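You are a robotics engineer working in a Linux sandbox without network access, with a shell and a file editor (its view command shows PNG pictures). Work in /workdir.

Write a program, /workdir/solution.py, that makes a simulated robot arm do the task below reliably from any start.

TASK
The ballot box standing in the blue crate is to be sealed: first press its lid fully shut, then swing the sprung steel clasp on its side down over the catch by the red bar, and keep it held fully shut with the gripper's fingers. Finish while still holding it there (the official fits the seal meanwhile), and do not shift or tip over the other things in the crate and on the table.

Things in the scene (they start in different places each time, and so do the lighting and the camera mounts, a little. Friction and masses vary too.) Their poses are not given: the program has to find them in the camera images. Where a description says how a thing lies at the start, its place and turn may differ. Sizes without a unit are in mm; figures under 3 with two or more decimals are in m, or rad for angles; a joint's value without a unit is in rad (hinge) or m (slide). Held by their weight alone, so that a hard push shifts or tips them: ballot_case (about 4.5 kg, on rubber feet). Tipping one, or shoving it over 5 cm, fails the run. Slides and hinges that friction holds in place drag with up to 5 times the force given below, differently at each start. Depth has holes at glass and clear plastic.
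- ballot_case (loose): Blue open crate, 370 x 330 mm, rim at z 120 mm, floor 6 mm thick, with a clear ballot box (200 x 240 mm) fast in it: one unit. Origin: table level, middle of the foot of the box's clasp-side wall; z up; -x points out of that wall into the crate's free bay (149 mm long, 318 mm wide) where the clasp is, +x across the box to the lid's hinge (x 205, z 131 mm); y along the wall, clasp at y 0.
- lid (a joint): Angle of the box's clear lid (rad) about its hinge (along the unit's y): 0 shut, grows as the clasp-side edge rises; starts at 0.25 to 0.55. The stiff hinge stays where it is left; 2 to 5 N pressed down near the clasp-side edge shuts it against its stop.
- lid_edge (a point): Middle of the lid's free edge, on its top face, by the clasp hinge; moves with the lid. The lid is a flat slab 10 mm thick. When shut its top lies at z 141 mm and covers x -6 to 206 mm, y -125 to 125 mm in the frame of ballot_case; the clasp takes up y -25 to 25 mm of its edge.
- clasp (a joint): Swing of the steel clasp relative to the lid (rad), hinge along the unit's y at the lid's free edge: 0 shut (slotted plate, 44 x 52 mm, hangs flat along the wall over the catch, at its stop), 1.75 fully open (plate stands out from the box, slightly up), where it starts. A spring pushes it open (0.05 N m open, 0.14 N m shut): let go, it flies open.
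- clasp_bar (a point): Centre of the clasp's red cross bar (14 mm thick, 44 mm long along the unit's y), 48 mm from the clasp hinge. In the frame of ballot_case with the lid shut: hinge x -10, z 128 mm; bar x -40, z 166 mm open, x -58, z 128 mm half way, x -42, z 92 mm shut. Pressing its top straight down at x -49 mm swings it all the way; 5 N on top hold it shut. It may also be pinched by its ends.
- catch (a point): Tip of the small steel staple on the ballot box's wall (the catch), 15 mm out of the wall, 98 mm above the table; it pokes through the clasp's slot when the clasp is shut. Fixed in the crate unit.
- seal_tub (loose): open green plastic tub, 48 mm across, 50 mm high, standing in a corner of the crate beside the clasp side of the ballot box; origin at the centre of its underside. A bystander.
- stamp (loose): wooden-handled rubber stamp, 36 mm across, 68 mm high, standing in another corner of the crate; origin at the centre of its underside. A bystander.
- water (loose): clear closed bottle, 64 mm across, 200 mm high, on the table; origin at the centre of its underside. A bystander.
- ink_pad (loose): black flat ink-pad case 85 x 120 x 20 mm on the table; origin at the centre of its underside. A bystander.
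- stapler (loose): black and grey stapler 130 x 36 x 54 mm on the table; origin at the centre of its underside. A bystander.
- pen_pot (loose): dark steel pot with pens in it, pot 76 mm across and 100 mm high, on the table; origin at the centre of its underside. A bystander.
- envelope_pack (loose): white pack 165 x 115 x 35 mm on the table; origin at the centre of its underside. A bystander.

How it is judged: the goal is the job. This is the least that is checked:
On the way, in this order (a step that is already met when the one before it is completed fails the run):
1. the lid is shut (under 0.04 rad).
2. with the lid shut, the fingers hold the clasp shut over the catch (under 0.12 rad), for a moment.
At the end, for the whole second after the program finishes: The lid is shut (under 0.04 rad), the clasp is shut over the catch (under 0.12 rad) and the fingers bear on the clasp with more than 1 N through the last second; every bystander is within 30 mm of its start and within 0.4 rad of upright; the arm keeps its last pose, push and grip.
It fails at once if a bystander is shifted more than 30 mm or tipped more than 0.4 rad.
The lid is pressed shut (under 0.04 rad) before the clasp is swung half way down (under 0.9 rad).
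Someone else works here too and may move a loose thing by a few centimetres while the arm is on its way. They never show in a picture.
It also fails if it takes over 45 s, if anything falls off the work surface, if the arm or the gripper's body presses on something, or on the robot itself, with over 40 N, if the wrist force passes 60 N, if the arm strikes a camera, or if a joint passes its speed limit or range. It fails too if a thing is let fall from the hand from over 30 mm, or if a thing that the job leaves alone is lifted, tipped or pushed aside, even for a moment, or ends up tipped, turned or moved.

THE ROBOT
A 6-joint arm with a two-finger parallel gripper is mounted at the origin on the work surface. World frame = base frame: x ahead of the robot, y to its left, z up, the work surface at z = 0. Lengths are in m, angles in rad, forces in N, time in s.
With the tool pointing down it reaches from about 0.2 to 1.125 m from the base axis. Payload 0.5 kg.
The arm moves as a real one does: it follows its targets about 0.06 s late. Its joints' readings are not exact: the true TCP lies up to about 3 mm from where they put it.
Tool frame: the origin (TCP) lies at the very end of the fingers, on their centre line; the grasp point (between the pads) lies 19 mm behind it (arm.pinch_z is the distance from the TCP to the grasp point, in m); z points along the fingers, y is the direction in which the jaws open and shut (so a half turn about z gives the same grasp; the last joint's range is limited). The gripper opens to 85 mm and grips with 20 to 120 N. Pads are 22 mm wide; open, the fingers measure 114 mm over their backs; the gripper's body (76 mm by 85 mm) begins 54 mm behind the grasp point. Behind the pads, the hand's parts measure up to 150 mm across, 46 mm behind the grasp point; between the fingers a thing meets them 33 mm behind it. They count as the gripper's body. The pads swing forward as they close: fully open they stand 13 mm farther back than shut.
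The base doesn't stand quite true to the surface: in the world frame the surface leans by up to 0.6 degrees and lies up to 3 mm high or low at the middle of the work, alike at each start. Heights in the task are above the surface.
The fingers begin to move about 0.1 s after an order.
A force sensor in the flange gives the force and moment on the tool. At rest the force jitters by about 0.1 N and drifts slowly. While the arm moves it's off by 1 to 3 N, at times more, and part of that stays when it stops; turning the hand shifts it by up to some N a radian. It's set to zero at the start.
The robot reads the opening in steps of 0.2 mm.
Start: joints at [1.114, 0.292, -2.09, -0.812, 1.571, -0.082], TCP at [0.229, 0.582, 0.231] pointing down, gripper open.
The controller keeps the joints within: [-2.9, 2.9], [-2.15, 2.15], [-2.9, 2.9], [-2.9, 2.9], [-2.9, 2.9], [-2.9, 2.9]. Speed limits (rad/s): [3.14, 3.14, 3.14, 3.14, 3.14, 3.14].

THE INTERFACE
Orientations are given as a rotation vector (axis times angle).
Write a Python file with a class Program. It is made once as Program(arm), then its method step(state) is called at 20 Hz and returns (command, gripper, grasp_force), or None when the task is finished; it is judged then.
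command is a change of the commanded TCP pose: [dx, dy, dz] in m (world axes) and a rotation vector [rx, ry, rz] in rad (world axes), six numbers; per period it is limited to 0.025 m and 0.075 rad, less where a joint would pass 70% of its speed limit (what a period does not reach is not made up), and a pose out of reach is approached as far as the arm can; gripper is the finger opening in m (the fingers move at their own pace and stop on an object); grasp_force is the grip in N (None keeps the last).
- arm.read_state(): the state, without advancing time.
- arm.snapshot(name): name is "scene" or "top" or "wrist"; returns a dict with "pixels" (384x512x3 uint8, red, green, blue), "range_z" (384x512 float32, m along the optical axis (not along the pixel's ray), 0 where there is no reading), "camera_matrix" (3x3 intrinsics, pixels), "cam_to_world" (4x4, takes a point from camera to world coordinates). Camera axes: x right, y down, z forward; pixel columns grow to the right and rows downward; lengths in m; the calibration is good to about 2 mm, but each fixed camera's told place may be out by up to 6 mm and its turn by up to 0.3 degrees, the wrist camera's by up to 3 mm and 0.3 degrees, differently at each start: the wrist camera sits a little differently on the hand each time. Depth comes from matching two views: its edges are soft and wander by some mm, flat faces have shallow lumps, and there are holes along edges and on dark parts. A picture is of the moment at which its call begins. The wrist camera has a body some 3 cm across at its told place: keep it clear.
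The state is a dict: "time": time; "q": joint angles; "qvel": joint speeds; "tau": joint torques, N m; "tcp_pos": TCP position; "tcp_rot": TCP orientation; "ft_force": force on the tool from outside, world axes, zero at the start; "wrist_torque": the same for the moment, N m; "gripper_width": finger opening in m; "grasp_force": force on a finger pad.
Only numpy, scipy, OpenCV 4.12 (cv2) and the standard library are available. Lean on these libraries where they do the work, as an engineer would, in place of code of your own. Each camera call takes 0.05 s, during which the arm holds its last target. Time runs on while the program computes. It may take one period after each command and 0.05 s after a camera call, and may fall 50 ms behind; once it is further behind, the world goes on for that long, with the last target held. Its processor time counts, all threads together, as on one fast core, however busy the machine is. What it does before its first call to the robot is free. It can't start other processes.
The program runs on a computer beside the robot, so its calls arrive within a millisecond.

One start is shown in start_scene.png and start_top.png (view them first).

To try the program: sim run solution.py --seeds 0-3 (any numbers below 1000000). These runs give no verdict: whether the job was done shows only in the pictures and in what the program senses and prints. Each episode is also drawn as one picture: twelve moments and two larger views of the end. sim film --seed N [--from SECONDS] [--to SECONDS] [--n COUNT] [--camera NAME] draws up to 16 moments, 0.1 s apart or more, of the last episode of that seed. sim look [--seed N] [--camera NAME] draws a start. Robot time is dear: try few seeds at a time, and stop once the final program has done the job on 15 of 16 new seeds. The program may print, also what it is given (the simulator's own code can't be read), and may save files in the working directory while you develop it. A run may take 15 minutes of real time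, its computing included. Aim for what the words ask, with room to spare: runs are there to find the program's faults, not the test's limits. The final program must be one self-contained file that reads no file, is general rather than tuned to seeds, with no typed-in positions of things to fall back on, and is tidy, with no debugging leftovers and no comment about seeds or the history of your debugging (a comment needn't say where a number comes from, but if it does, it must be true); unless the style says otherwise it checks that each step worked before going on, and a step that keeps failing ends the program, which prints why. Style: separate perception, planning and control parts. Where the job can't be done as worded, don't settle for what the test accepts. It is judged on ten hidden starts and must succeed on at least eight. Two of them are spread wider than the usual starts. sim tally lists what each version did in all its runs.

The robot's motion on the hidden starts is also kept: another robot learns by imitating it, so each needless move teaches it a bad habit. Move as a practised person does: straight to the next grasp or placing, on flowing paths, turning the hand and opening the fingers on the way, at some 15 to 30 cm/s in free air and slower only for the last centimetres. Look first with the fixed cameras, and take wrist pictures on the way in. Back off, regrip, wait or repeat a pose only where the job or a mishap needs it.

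View /workdir/start_scene.png

View /workdir/start_top.png

```bash
cd /workdir; ls -la; sim --help; sim run --help; sim look --help; sim film --help; nproc; python3 -c "import matplotlib; print(matplotlib.__version__)"
```

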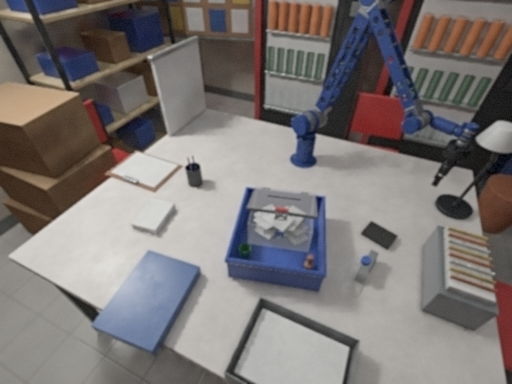

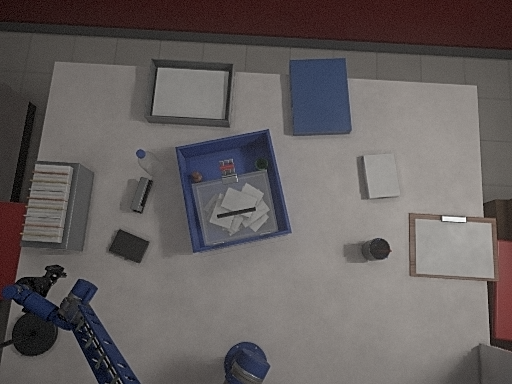

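```text
total 556
drwxr-xr-x  3 agent agent   4096 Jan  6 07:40 .
drwxr-xr-x 23 root  root    4096 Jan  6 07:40 ..
drwxr-xr-x  2 agent agent   4096 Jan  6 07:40 pics
-rw-r--r--  1 agent agent 273175 Jan  1  1970 start_scene.png
-rw-r--r--  1 agent agent 279519 Jan  1  1970 start_top.png
usage: sim [-h] {run,look,film,tally} ...

positional arguments:
  {run,look,film,tally}

options:
  -h, --help            show this help message and exit
usage: sim run [-h] [--seeds SEEDS] [--film] program

positional arguments:
  program

options:
  -h, --help     show this help message and exit
  --seeds SEEDS
  --film
usage: sim look [-h] [--seed SEED] [--camera CAMERA]

options:
  -h, --help       show this help message and exit
  --seed SEED
  --camera CAMERA
usage: sim film [-h] [--seed SEED] [--from START] [--to STOP] [--n N]
                [--camera CAMERA]

options:
  -h, --help       show this help message and exit
  --seed SEED
  --from START
  --to STOP
  --n N
  --camera CAMERA
4
Traceback (most recent call last):
  File "<string>", line 1, in <module>
    import matplotlib; print(matplotlib.__version__)
    ^^^^^^^^^^^^^^^^^
ModuleNotFoundError: No module named 'matplotlib'
```

```bash
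cd /workdir; cat > grab.py <<'E'
import numpy as np, os, pickle, glob
class Program:
    def __init__(s, arm):
        s.arm=arm
        d={n:arm.snapshot(n) for n in ("scene","top","wrist")}
        d['state']=arm.read_state()
        os.makedirs('/workdir/data',exist_ok=True)
        k=len(glob.glob('/workdir/data/s*.pkl'))
        import time
        pickle.dump(d,open('/workdir/data/s%02d_%d.pkl'%(k,os.getpid()),'wb'))
        print(k,d['state'],arm.pinch_z,[a for a in dir(arm) if a[0]!='_'])
        for n in ("scene","top","wrist"): print(n,d[n]['camera_matrix'],d[n]['cam_to_world'])
    def step(s,st): return None
E
sim run grab.py --seeds 0-11 | cut -c1-250 | head -120; ls data pics
```

```text
seed 0: ran (1.45 s)
  peaks (forces smoothed over 0.04 s; joint_speed as a share of its limit): {'wrist_N': 0.05, 'joint_speed': 0.0}
  printed:
    3 {'time': 0.15, 'q': array([ 1.11418773,  0.29269428, -2.09173536, -0.81107047,  1.57079691,
           -0.08179868]), 'qvel': array([ 2.56667989e-05,  8.28681630e-04, -2.09436351e-03, -2.02669423e-03,
           -2.29663888e-04, -9.75540660e-04]), 'tau': array([ 1.12547778e-01, -2.38103261e+01,  9.13652515e+00, -1.74629860e+00,
           -4.29839463e-05,  2.77096193e-03]), 'tcp_pos': array([0.22843753, 0.58088234, 0.23014741]), 'tcp_rot': array([ 2.59537625,  1.76795676, -0.00350022]), 'ft_force': array([ 0.05407063,  0.04389084, -0.05333033]), 'wrist_torque': array([-0.00
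    scene [[277.28129124   0.         254.25212842]
     [  0.         277.28129124 197.4552316 ]
     [  0.           0.           1.        ]] [[-0.40199266  0.66023263 -0.63442475  1.25149222]
     [ 0.91560568  0.29609533 -0.27201802  0.26822878]
     [ 0.00825503 -0.69023215 -0.7235409   0.95925394]
     [ 0.          0.          0.          1.        ]]
    top [[404.30380512   0.         260.36329256]
     [  0.         404.30380512 191.31630985]
     [  0.           0.           1.        ]] [[-0.02365771 -0.97829565  0.20585901  0.29718688]
     [-0.99969884  0.02449362  0.00151278 -0.04772617]
     [-0.00652217 -0.20576122 -0.97858049  1.47933926]
     [ 0.          0.          0.          1.        ]]
    wrist [[280.98142562   0.         250.18437089]
     [  0.         280.98142562 190.82668175]
     [  0.           0.           1.        ]] [[ 9.30576132e-01 -3.50262559e-01 -1.06509170e-01  2.48667635e-01]
     [-3.66097593e-01 -8.90944931e-01 -2.68681378e-01  6.53097506e-01]
     [-7.84777653e-04  2.89021228e-01 -9.57322367e-01  3.72653700e-01]
     [ 0.00000000e+00  0.00000000e+00  0.00000000e+00  1.00000000e+00]]
seed 1: ran (1.45 s)
  peaks (forces smoothed over 0.04 s; joint_speed as a share of its limit): {'wrist_N': 0.05, 'joint_speed': 0.0}
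  printed:
    0 {'time': 0.15, 'q': array([ 1.11418933,  0.29269122, -2.09173573, -0.81107151,  1.57079662,
           -0.08180102]), 'qvel': array([ 4.02421342e-05, -4.55246262e-04, -1.54387182e-03, -1.46705204e-03,
            8.86811654e-05,  8.76269039e-04]), 'tau': array([ 1.05564224e-01, -2.37974150e+01,  9.13307710e+00, -1.74085798e+00,
            6.22770709e-03,  1.68401752e-03]), 'tcp_pos': array([0.22843668, 0.58088273, 0.2301493 ]), 'tcp_rot': array([ 2.59537409,  1.76796277, -0.00349489]), 'ft_force': array([-0.03416762,  0.03561045,  0.03316285]), 'wrist_torque': array([0.011
    scene [[277.28129124   0.         254.25212842]
     [  0.         277.28129124 197.4552316 ]
     [  0.           0.           1.        ]] [[-0.36692922  0.66258293 -0.65295238  1.25457555]
     [ 0.93021438  0.26738471 -0.25140929  0.24697382]
     [ 0.00800998 -0.69963511 -0.71445543  0.92081333]
     [ 0.          0.          0.          1.        ]]
    top [[404.30380512   0.         260.36329256]
     [  0.         404.30380512 191.31630985]
     [  0.           0.           1.        ]] [[-0.03806615 -0.9764109   0.21253874  0.27952223]
     [-0.99917985  0.0401301   0.00540386 -0.03724051]
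     [-0.01380559 -0.21215872 -0.9771377   1.50030946]
     [ 0.          0.          0.          1.        ]]
    wrist [[280.98142562   0.         250.18437089]
     [  0.         280.98142562 190.82668175]
     [  0.           0.           1.        ]] [[ 9.30576132e-01 -3.50262559e-01 -1.06509170e-01  2.48668040e-01]
     [-3.66097593e-01 -8.90944931e-01 -2.68681378e-01  6.53097236e-01]
     [-7.84777653e-04  2.89021228e-01 -9.57322367e-01  3.72652431e-01]
     [ 0.00000000e+00  0.00000000e+00  0.00000000e+00  1.00000000e+00]]
seed 2: ran (1.45 s)
  peaks (forces smoothed over 0.04 s; joint_speed as a share of its limit): {'wrist_N': 0.05, 'joint_speed': 0.0}
  printed:
    2 {'time': 0.15, 'q': array([ 1.11419047,  0.29269142, -2.09173675, -0.81107278,  1.57079786,
           -0.08179908]), 'qvel': array([-4.79364869e-04,  7.44801646e-04, -1.07763298e-03, -1.08043846e-03,
            2.19331206e-04, -5.32470757e-05]), 'tau': array([ 1.10280334e-01, -2.38089184e+01,  9.13398216e+00, -1.74180518e+00,
            8.69447459e-04, -2.04311540e-03]), 'tcp_pos': array([0.22843566, 0.58088285, 0.23014889]), 'tcp_rot': array([ 2.59537571,  1.76796235, -0.00349578]), 'ft_force': array([-0.09349187, -0.04345259, -0.07890899]), 'wrist_torque': array([ 0.00
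    scene [[277.28129124   0.         254.25212842]
     [  0.         277.28129124 197.4552316 ]
     [  0.           0.           1.        ]] [[-0.40023459  0.65983521 -0.63594793  1.27090731]
     [ 0.91628452  0.27652918 -0.28974867  0.27444418]
     [-0.01532821 -0.69867668 -0.71527333  0.94519492]
     [ 0.          0.          0.          1.        ]]
    top [[404.30380512   0.         260.36329256]
     [  0.         404.30380512 191.31630985]
     [  0.           0.           1.        ]] [[-0.0929156  -0.97342552  0.20930706  0.29091096]
     [-0.99567069  0.09138053 -0.01701422 -0.02030748]
     [-0.00256452 -0.20998179 -0.97770193  1.50577504]
     [ 0.          0.          0.          1.        ]]
    wrist [[280.98142562   0.         250.18437089]
     [  0.         280.98142562 190.82668175]
     [  0.           0.           1.        ]] [[ 9.30576132e-01 -3.50262559e-01 -1.06509170e-01  2.48664618e-01]
     [-3.66097593e-01 -8.90944931e-01 -2.68681378e-01  6.53100847e-01]
     [-7.84777653e-04  2.89021228e-01 -9.57322367e-01  3.72648471e-01]
     [ 0.00000000e+00  0.00000000e+00  0.00000000e+00  1.00000000e+00]]
seed 3: ran (1.45 s)
  peaks (forces smoothed over 0.04 s; joint_speed as a share of its limit): {'wrist_N': 0.05, 'joint_speed': 0.0}
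  printed:
    0 {'time': 0.15, 'q': array([ 1.11419425,  0.29269207, -2.09173369, -0.81107171,  1.57079617,
           -0.08180096]), 'qvel': array([ 0.00026618,  0.00088441, -0.00097526, -0.00160944,  0.00097079,
            0.00045361]), 'tau': array([ 1.08118308e-01, -2.38094216e+01,  9.13241707e+00, -1.74297418e+00,
           -5.09464231e-03, -4.31836770e-03]), 'tcp_pos': array([0.22843442, 0.58088483, 0.23014974]), 'tcp_rot': array([ 2.59537003,  1.76796923, -0.00349265]), 'ft_force': array([-0.16528217, -0.04285667, -0.07139088]), 'wrist_torque': array([-0.00
    scene [[277.28129124   0.         254.25212842]
     [  0.         277.28129124 197.4552316 ]
     [  0.           0.           1.        ]] [[-0.39278066  0.66256986 -0.63774959  1.27012179]
     [ 0.91961608  0.27887892 -0.27664564  0.25899832]
     [-0.00544214 -0.69514583 -0.71884814  0.94640006]
     [ 0.          0.          0.          1.        ]]
    top [[404.30380512   0.         260.36329256]
     [  0.         404.30380512 191.31630985]
     [  0.           0.           1.        ]] [[ 0.02312008 -0.98279499  0.18324701  0.3039337 ]
     [-0.99969879 -0.02121813  0.01233332 -0.03710956]
     [-0.00823296 -0.18347697 -0.98298953  1.50671423]
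     [ 0.          0.          0.          1.        ]]
    wrist [[280.98142562   0.         250.18437089]
     [  0.         280.98142562 190.82668175]
     [  0.           0.           1.        ]] [[ 9.30576132e-01 -3.50262559e-01 -1.06509170e-01  2.48666485e-01]
     [-3.66097593e-01 -8.90944931e-01 -2.68681378e-01  6.53098647e-01]
     [-7.84777653e-04  2.89021228e-01 -9.57322367e-01  3.72653212e-01]
     [ 0.00000000e+00  0.00000000e+00  0.00000000e+00  1.00000000e+00]]
seed 4: ran (1.45 s)
  peaks (forces smoothed over 0.04 s; joint_speed as a share of its limit): {'wrist_N': 0.05, 'joint_speed': 0.0}
  printed:
    6 {'time': 0.15, 'q': array([ 1.11419424,  0.29269053, -2.09173153, -0.81106914,  1.57079549,
           -0.08179993]), 'qvel': array([-0.00088241,  0.00045162, -0.0014744 , -0.00161178,  0.00010476,
           -0.00053118]), 'tau': array([ 1.05036422e-01, -2.38117321e+01,  9.12878854e+00, -1.73812146e+00,
            4.05211986e-03, -3.36663529e-03]), 'tcp_pos': array([0.22843484, 0.58088536, 0.23015132]), 'tcp_rot': array([ 2.59537092,  1.76796787, -0.00349058]), 'ft_force': array([ 0.29444702, -0.11994882,  0.1622394 ]), 'wrist_torque': array([ 0.01
    scene [[277.28129124   0.         254.25212842]
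     [  0.         277.28129124 197.4552316 ]
     [  0.           0.           1.        ]] [[-0.37914728  0.65191562 -0.65669884  1.26769552]
     [ 0.92532344  0.26336486 -0.27279202  0.28408252]
     [-0.00488598 -0.71108718 -0.70308687  0.9461258 ]
     [ 0.          0.          0.          1.        ]]
    top [[404.30380512   0.         260.36329256]
     [  0.         404.30380512 191.31630985]
     [  0.           0.           1.        ]] [[ 8.02511213e-02 -9.73686866e-01  2.13292393e-01  2.80552894e-01]
     [-9.96774673e-01 -7.84122381e-02  1.70813352e-02 -5.03573350e-02]
     [ 9.28621510e-05 -2.13975252e-01 -9.76839077e-01  1.50365199e+00]
     [ 0.00000000e+00  0.00000000e+00  0.00000000e+00  1.00000000e+00]]
    wrist [[280.98142562   0.         250.18437089]
data:
s00_875.pkl
s00_880.pkl
s02_874.pkl
s03_876.pkl
s04_1413.pkl
s05_1410.pkl
s06_1407.pkl
s07_1416.pkl
s08_1943.pkl
s09_1946.pkl
s10_1940.pkl
s11_1949.pkl

pics:
```

```bash
cd /workdir; cat > v.py <<'E'
import pickle,glob,cv2,numpy as np
fs=sorted(glob.glob('data/s*.pkl'))
D=[pickle.load(open(f,'rb')) for f in fs]
def grid(ims,c): return np.vstack([np.hstack(ims[i:i+c]) for i in range(0,len(ims),c)])
cv2.imwrite('top.png',grid([d['top']['pixels'][...,::-1] for d in D],4))
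cv2.imwrite('scene.png',grid([d['scene']['pixels'][...,::-1] for d in D],4))
cv2.imwrite('wr.png',D[0]['wrist']['pixels'][...,::-1])
E
python3 v.py; sim look --seed 0; ls pics
```

View /workdir/top.png

View /workdir/scene.png

View /workdir/wr.png

```text
picture: /workdir/pics/look_1.png
look_1.png
```

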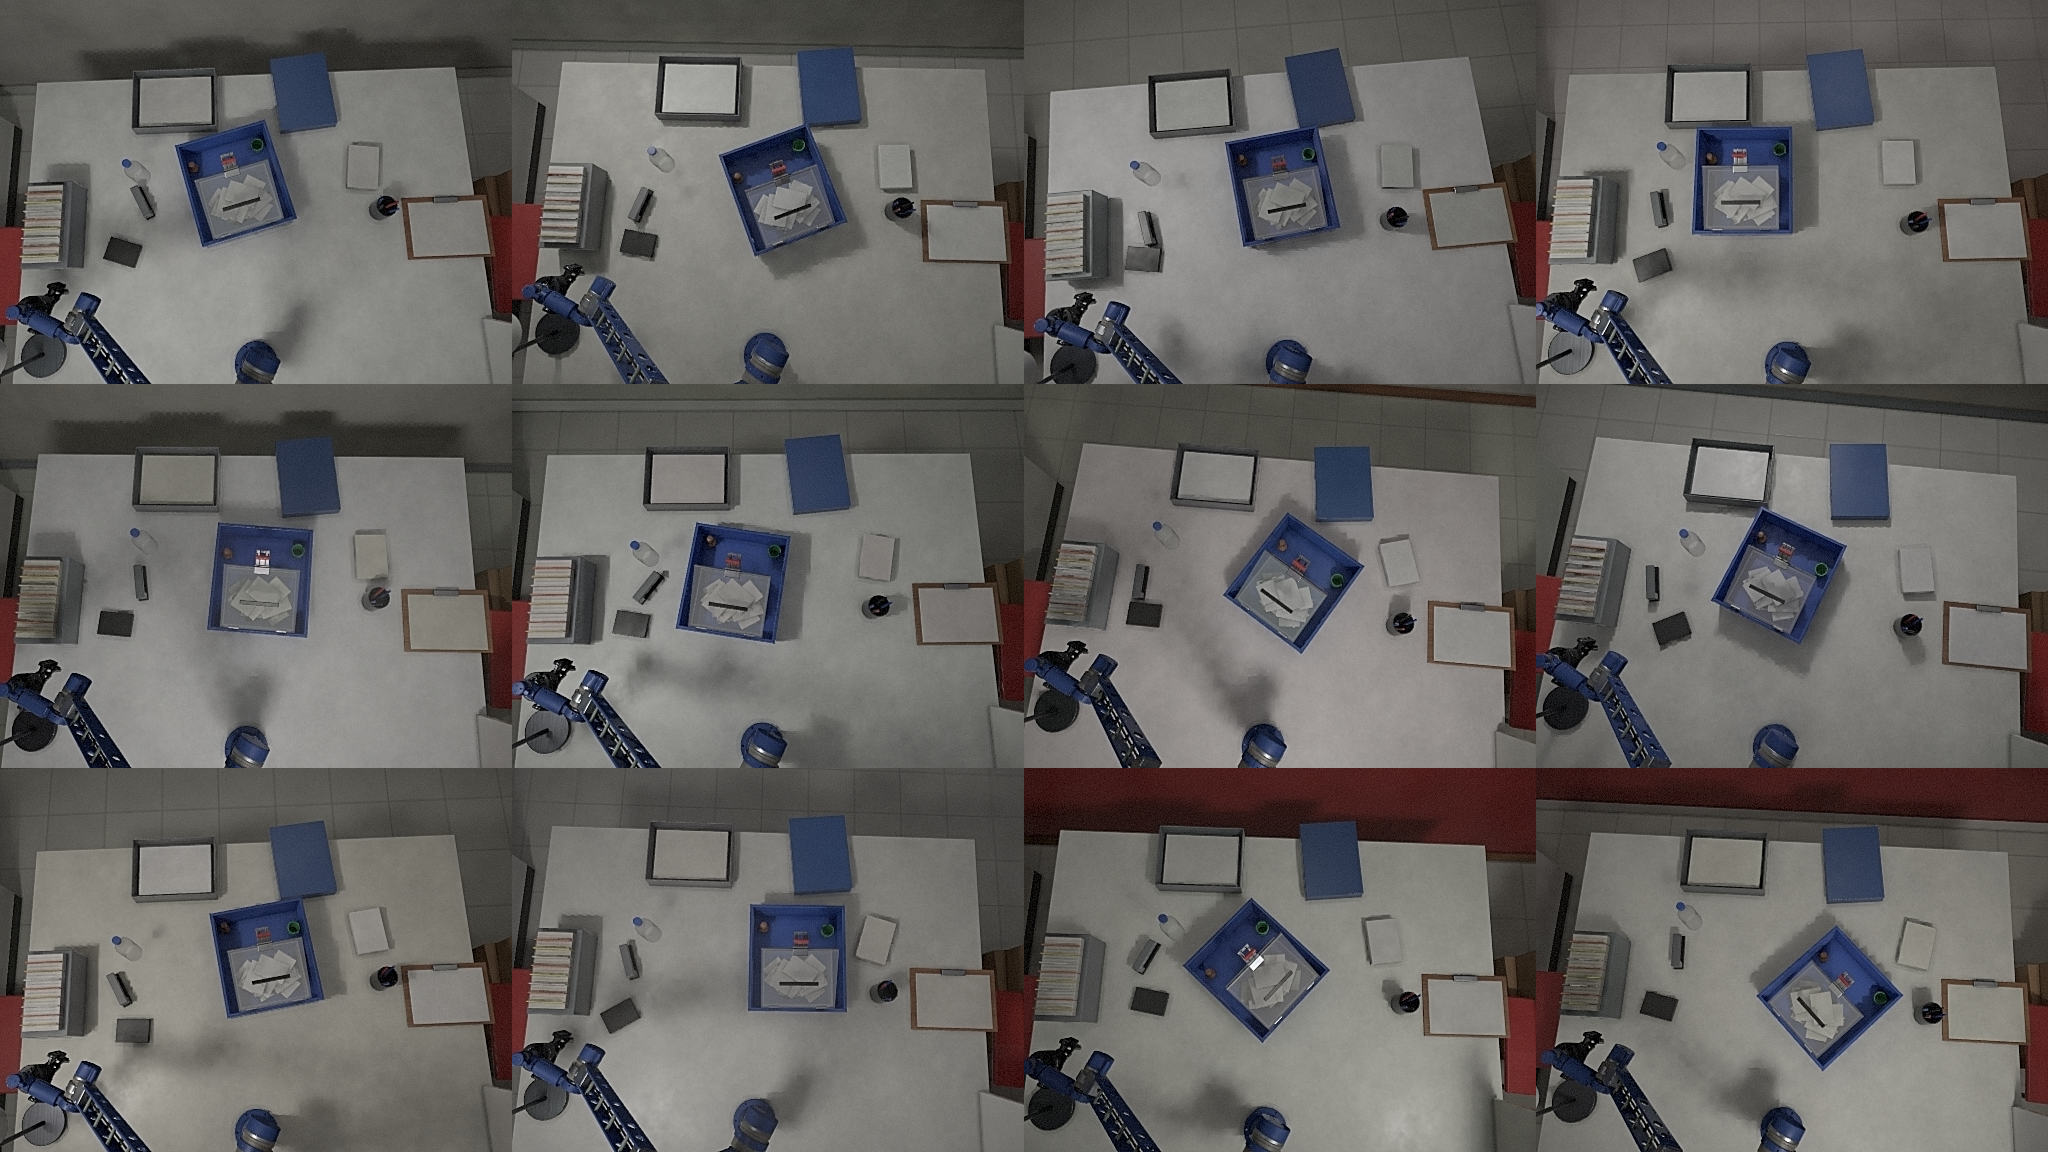

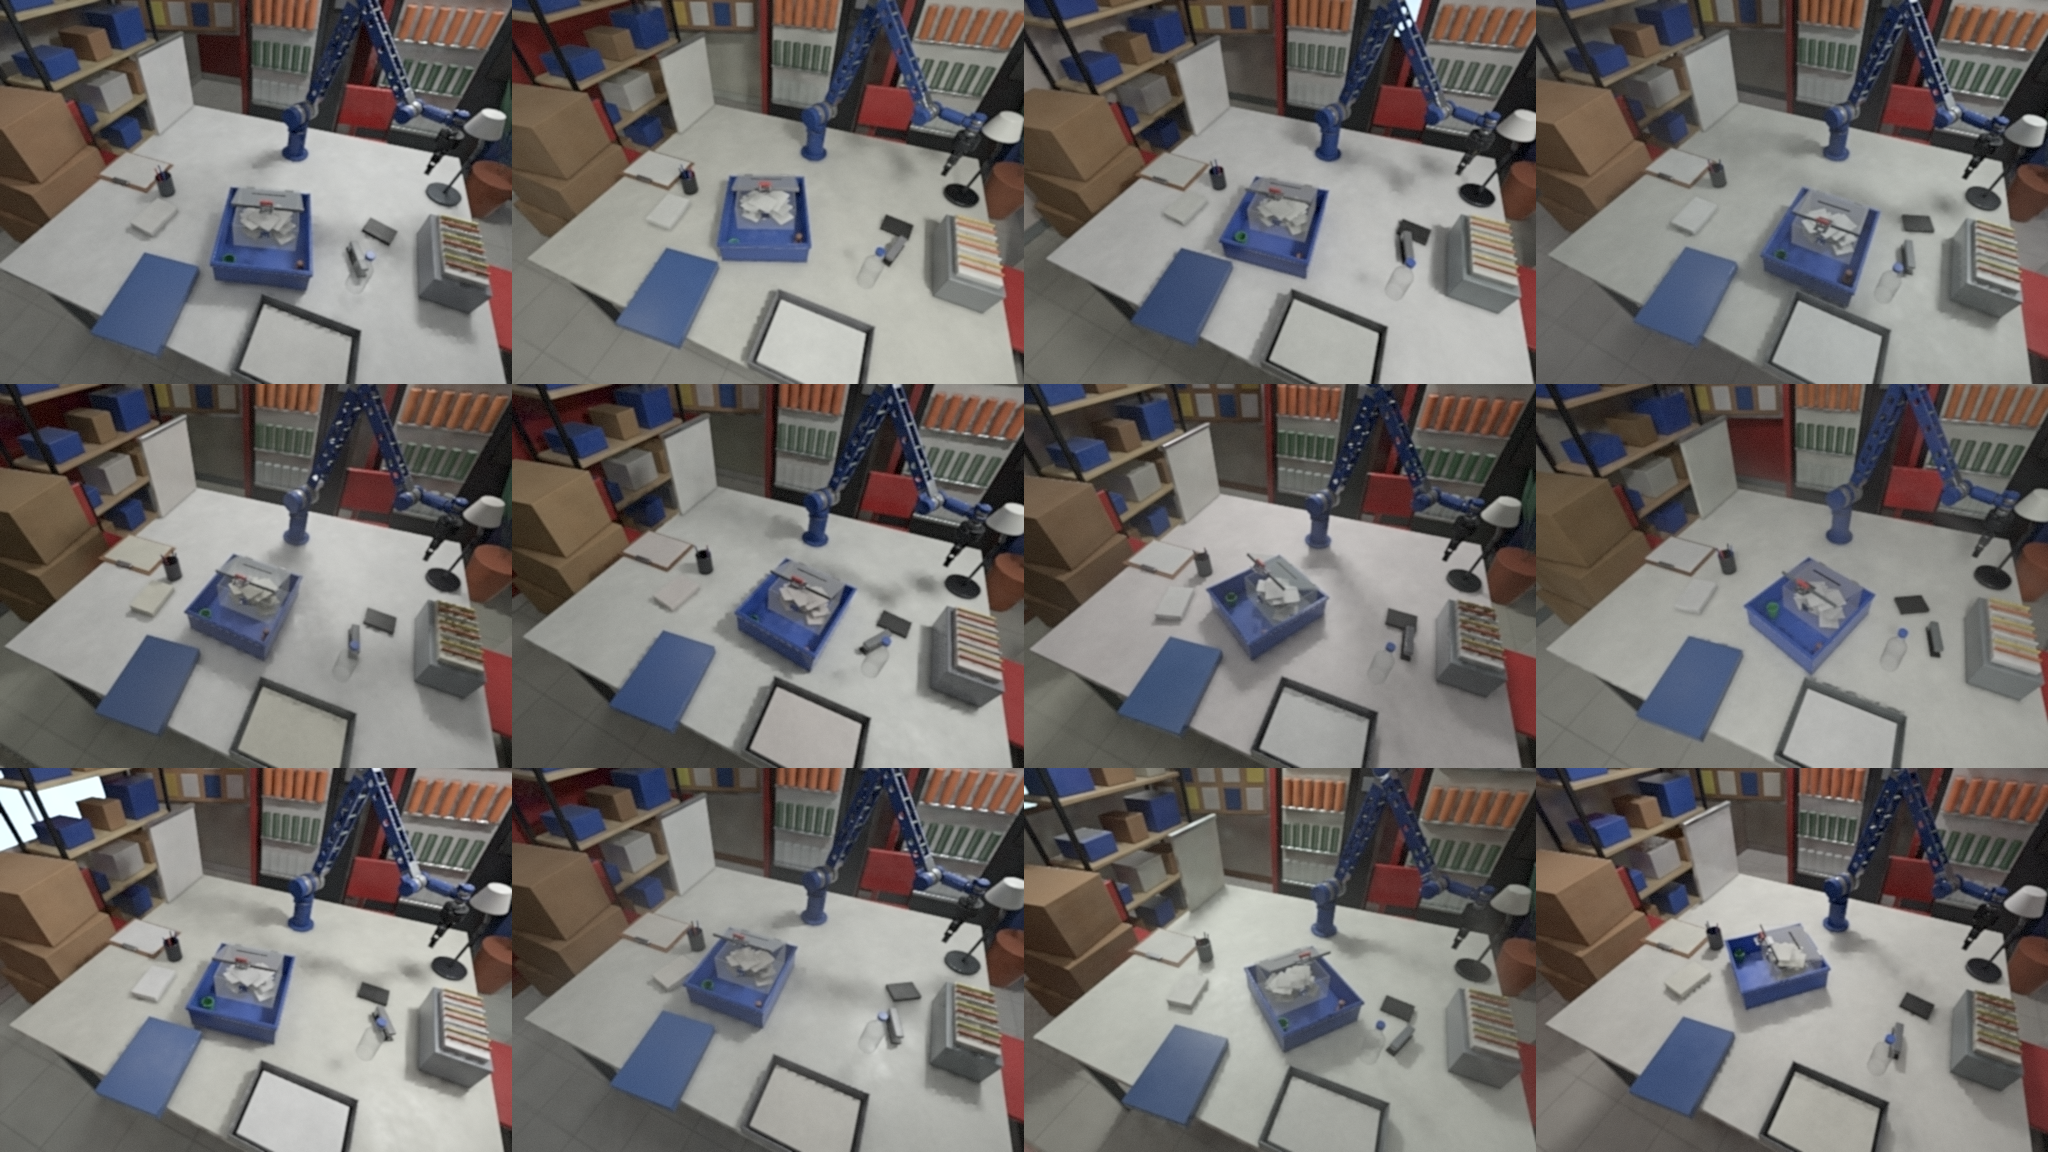

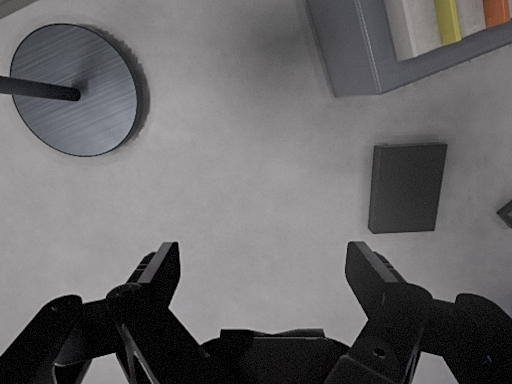

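```bash
cd /workdir; cat > v2.py <<'E'
import pickle,glob,cv2,numpy as np
fs=sorted(glob.glob('data/s*.pkl'))
D=[pickle.load(open(f,'rb')) for f in fs]
def cloud(s):
    K=s['camera_matrix'];T=s['cam_to_world'];z=s['range_z']
    v,u=np.indices(z.shape)
    P=np.stack([(u-K[0,2])/K[0,0]*z,(v-K[1,2])/K[1,1]*z,z],-1)
    return P@T[:3,:3].T+T[:3,3]
rows=[]
for i in (0,4,10):
    r=[]
    for n,(u,v) in (('top',(170,105)),('scene',(190,150))):
        s=D[i][n];P=cloud(s)
        h=cv2.applyColorMap(np.clip(P[...,2]/.28*255+10,0,255).astype(np.uint8),cv2.COLORMAP_TURBO);h[s['range_z']==0]=0
        for im in (s['pixels'][...,::-1],h): r.append(cv2.resize(im[v:v+165,u:u+165],None,fx=3,fy=3,interpolation=cv2.INTER_NEAREST))
    rows.append(np.hstack(r))
cv2.imwrite('o.png',np.vstack(rows))
E
python3 v2.py
```

View /workdir/o.png

View /workdir/pics/look_1.png

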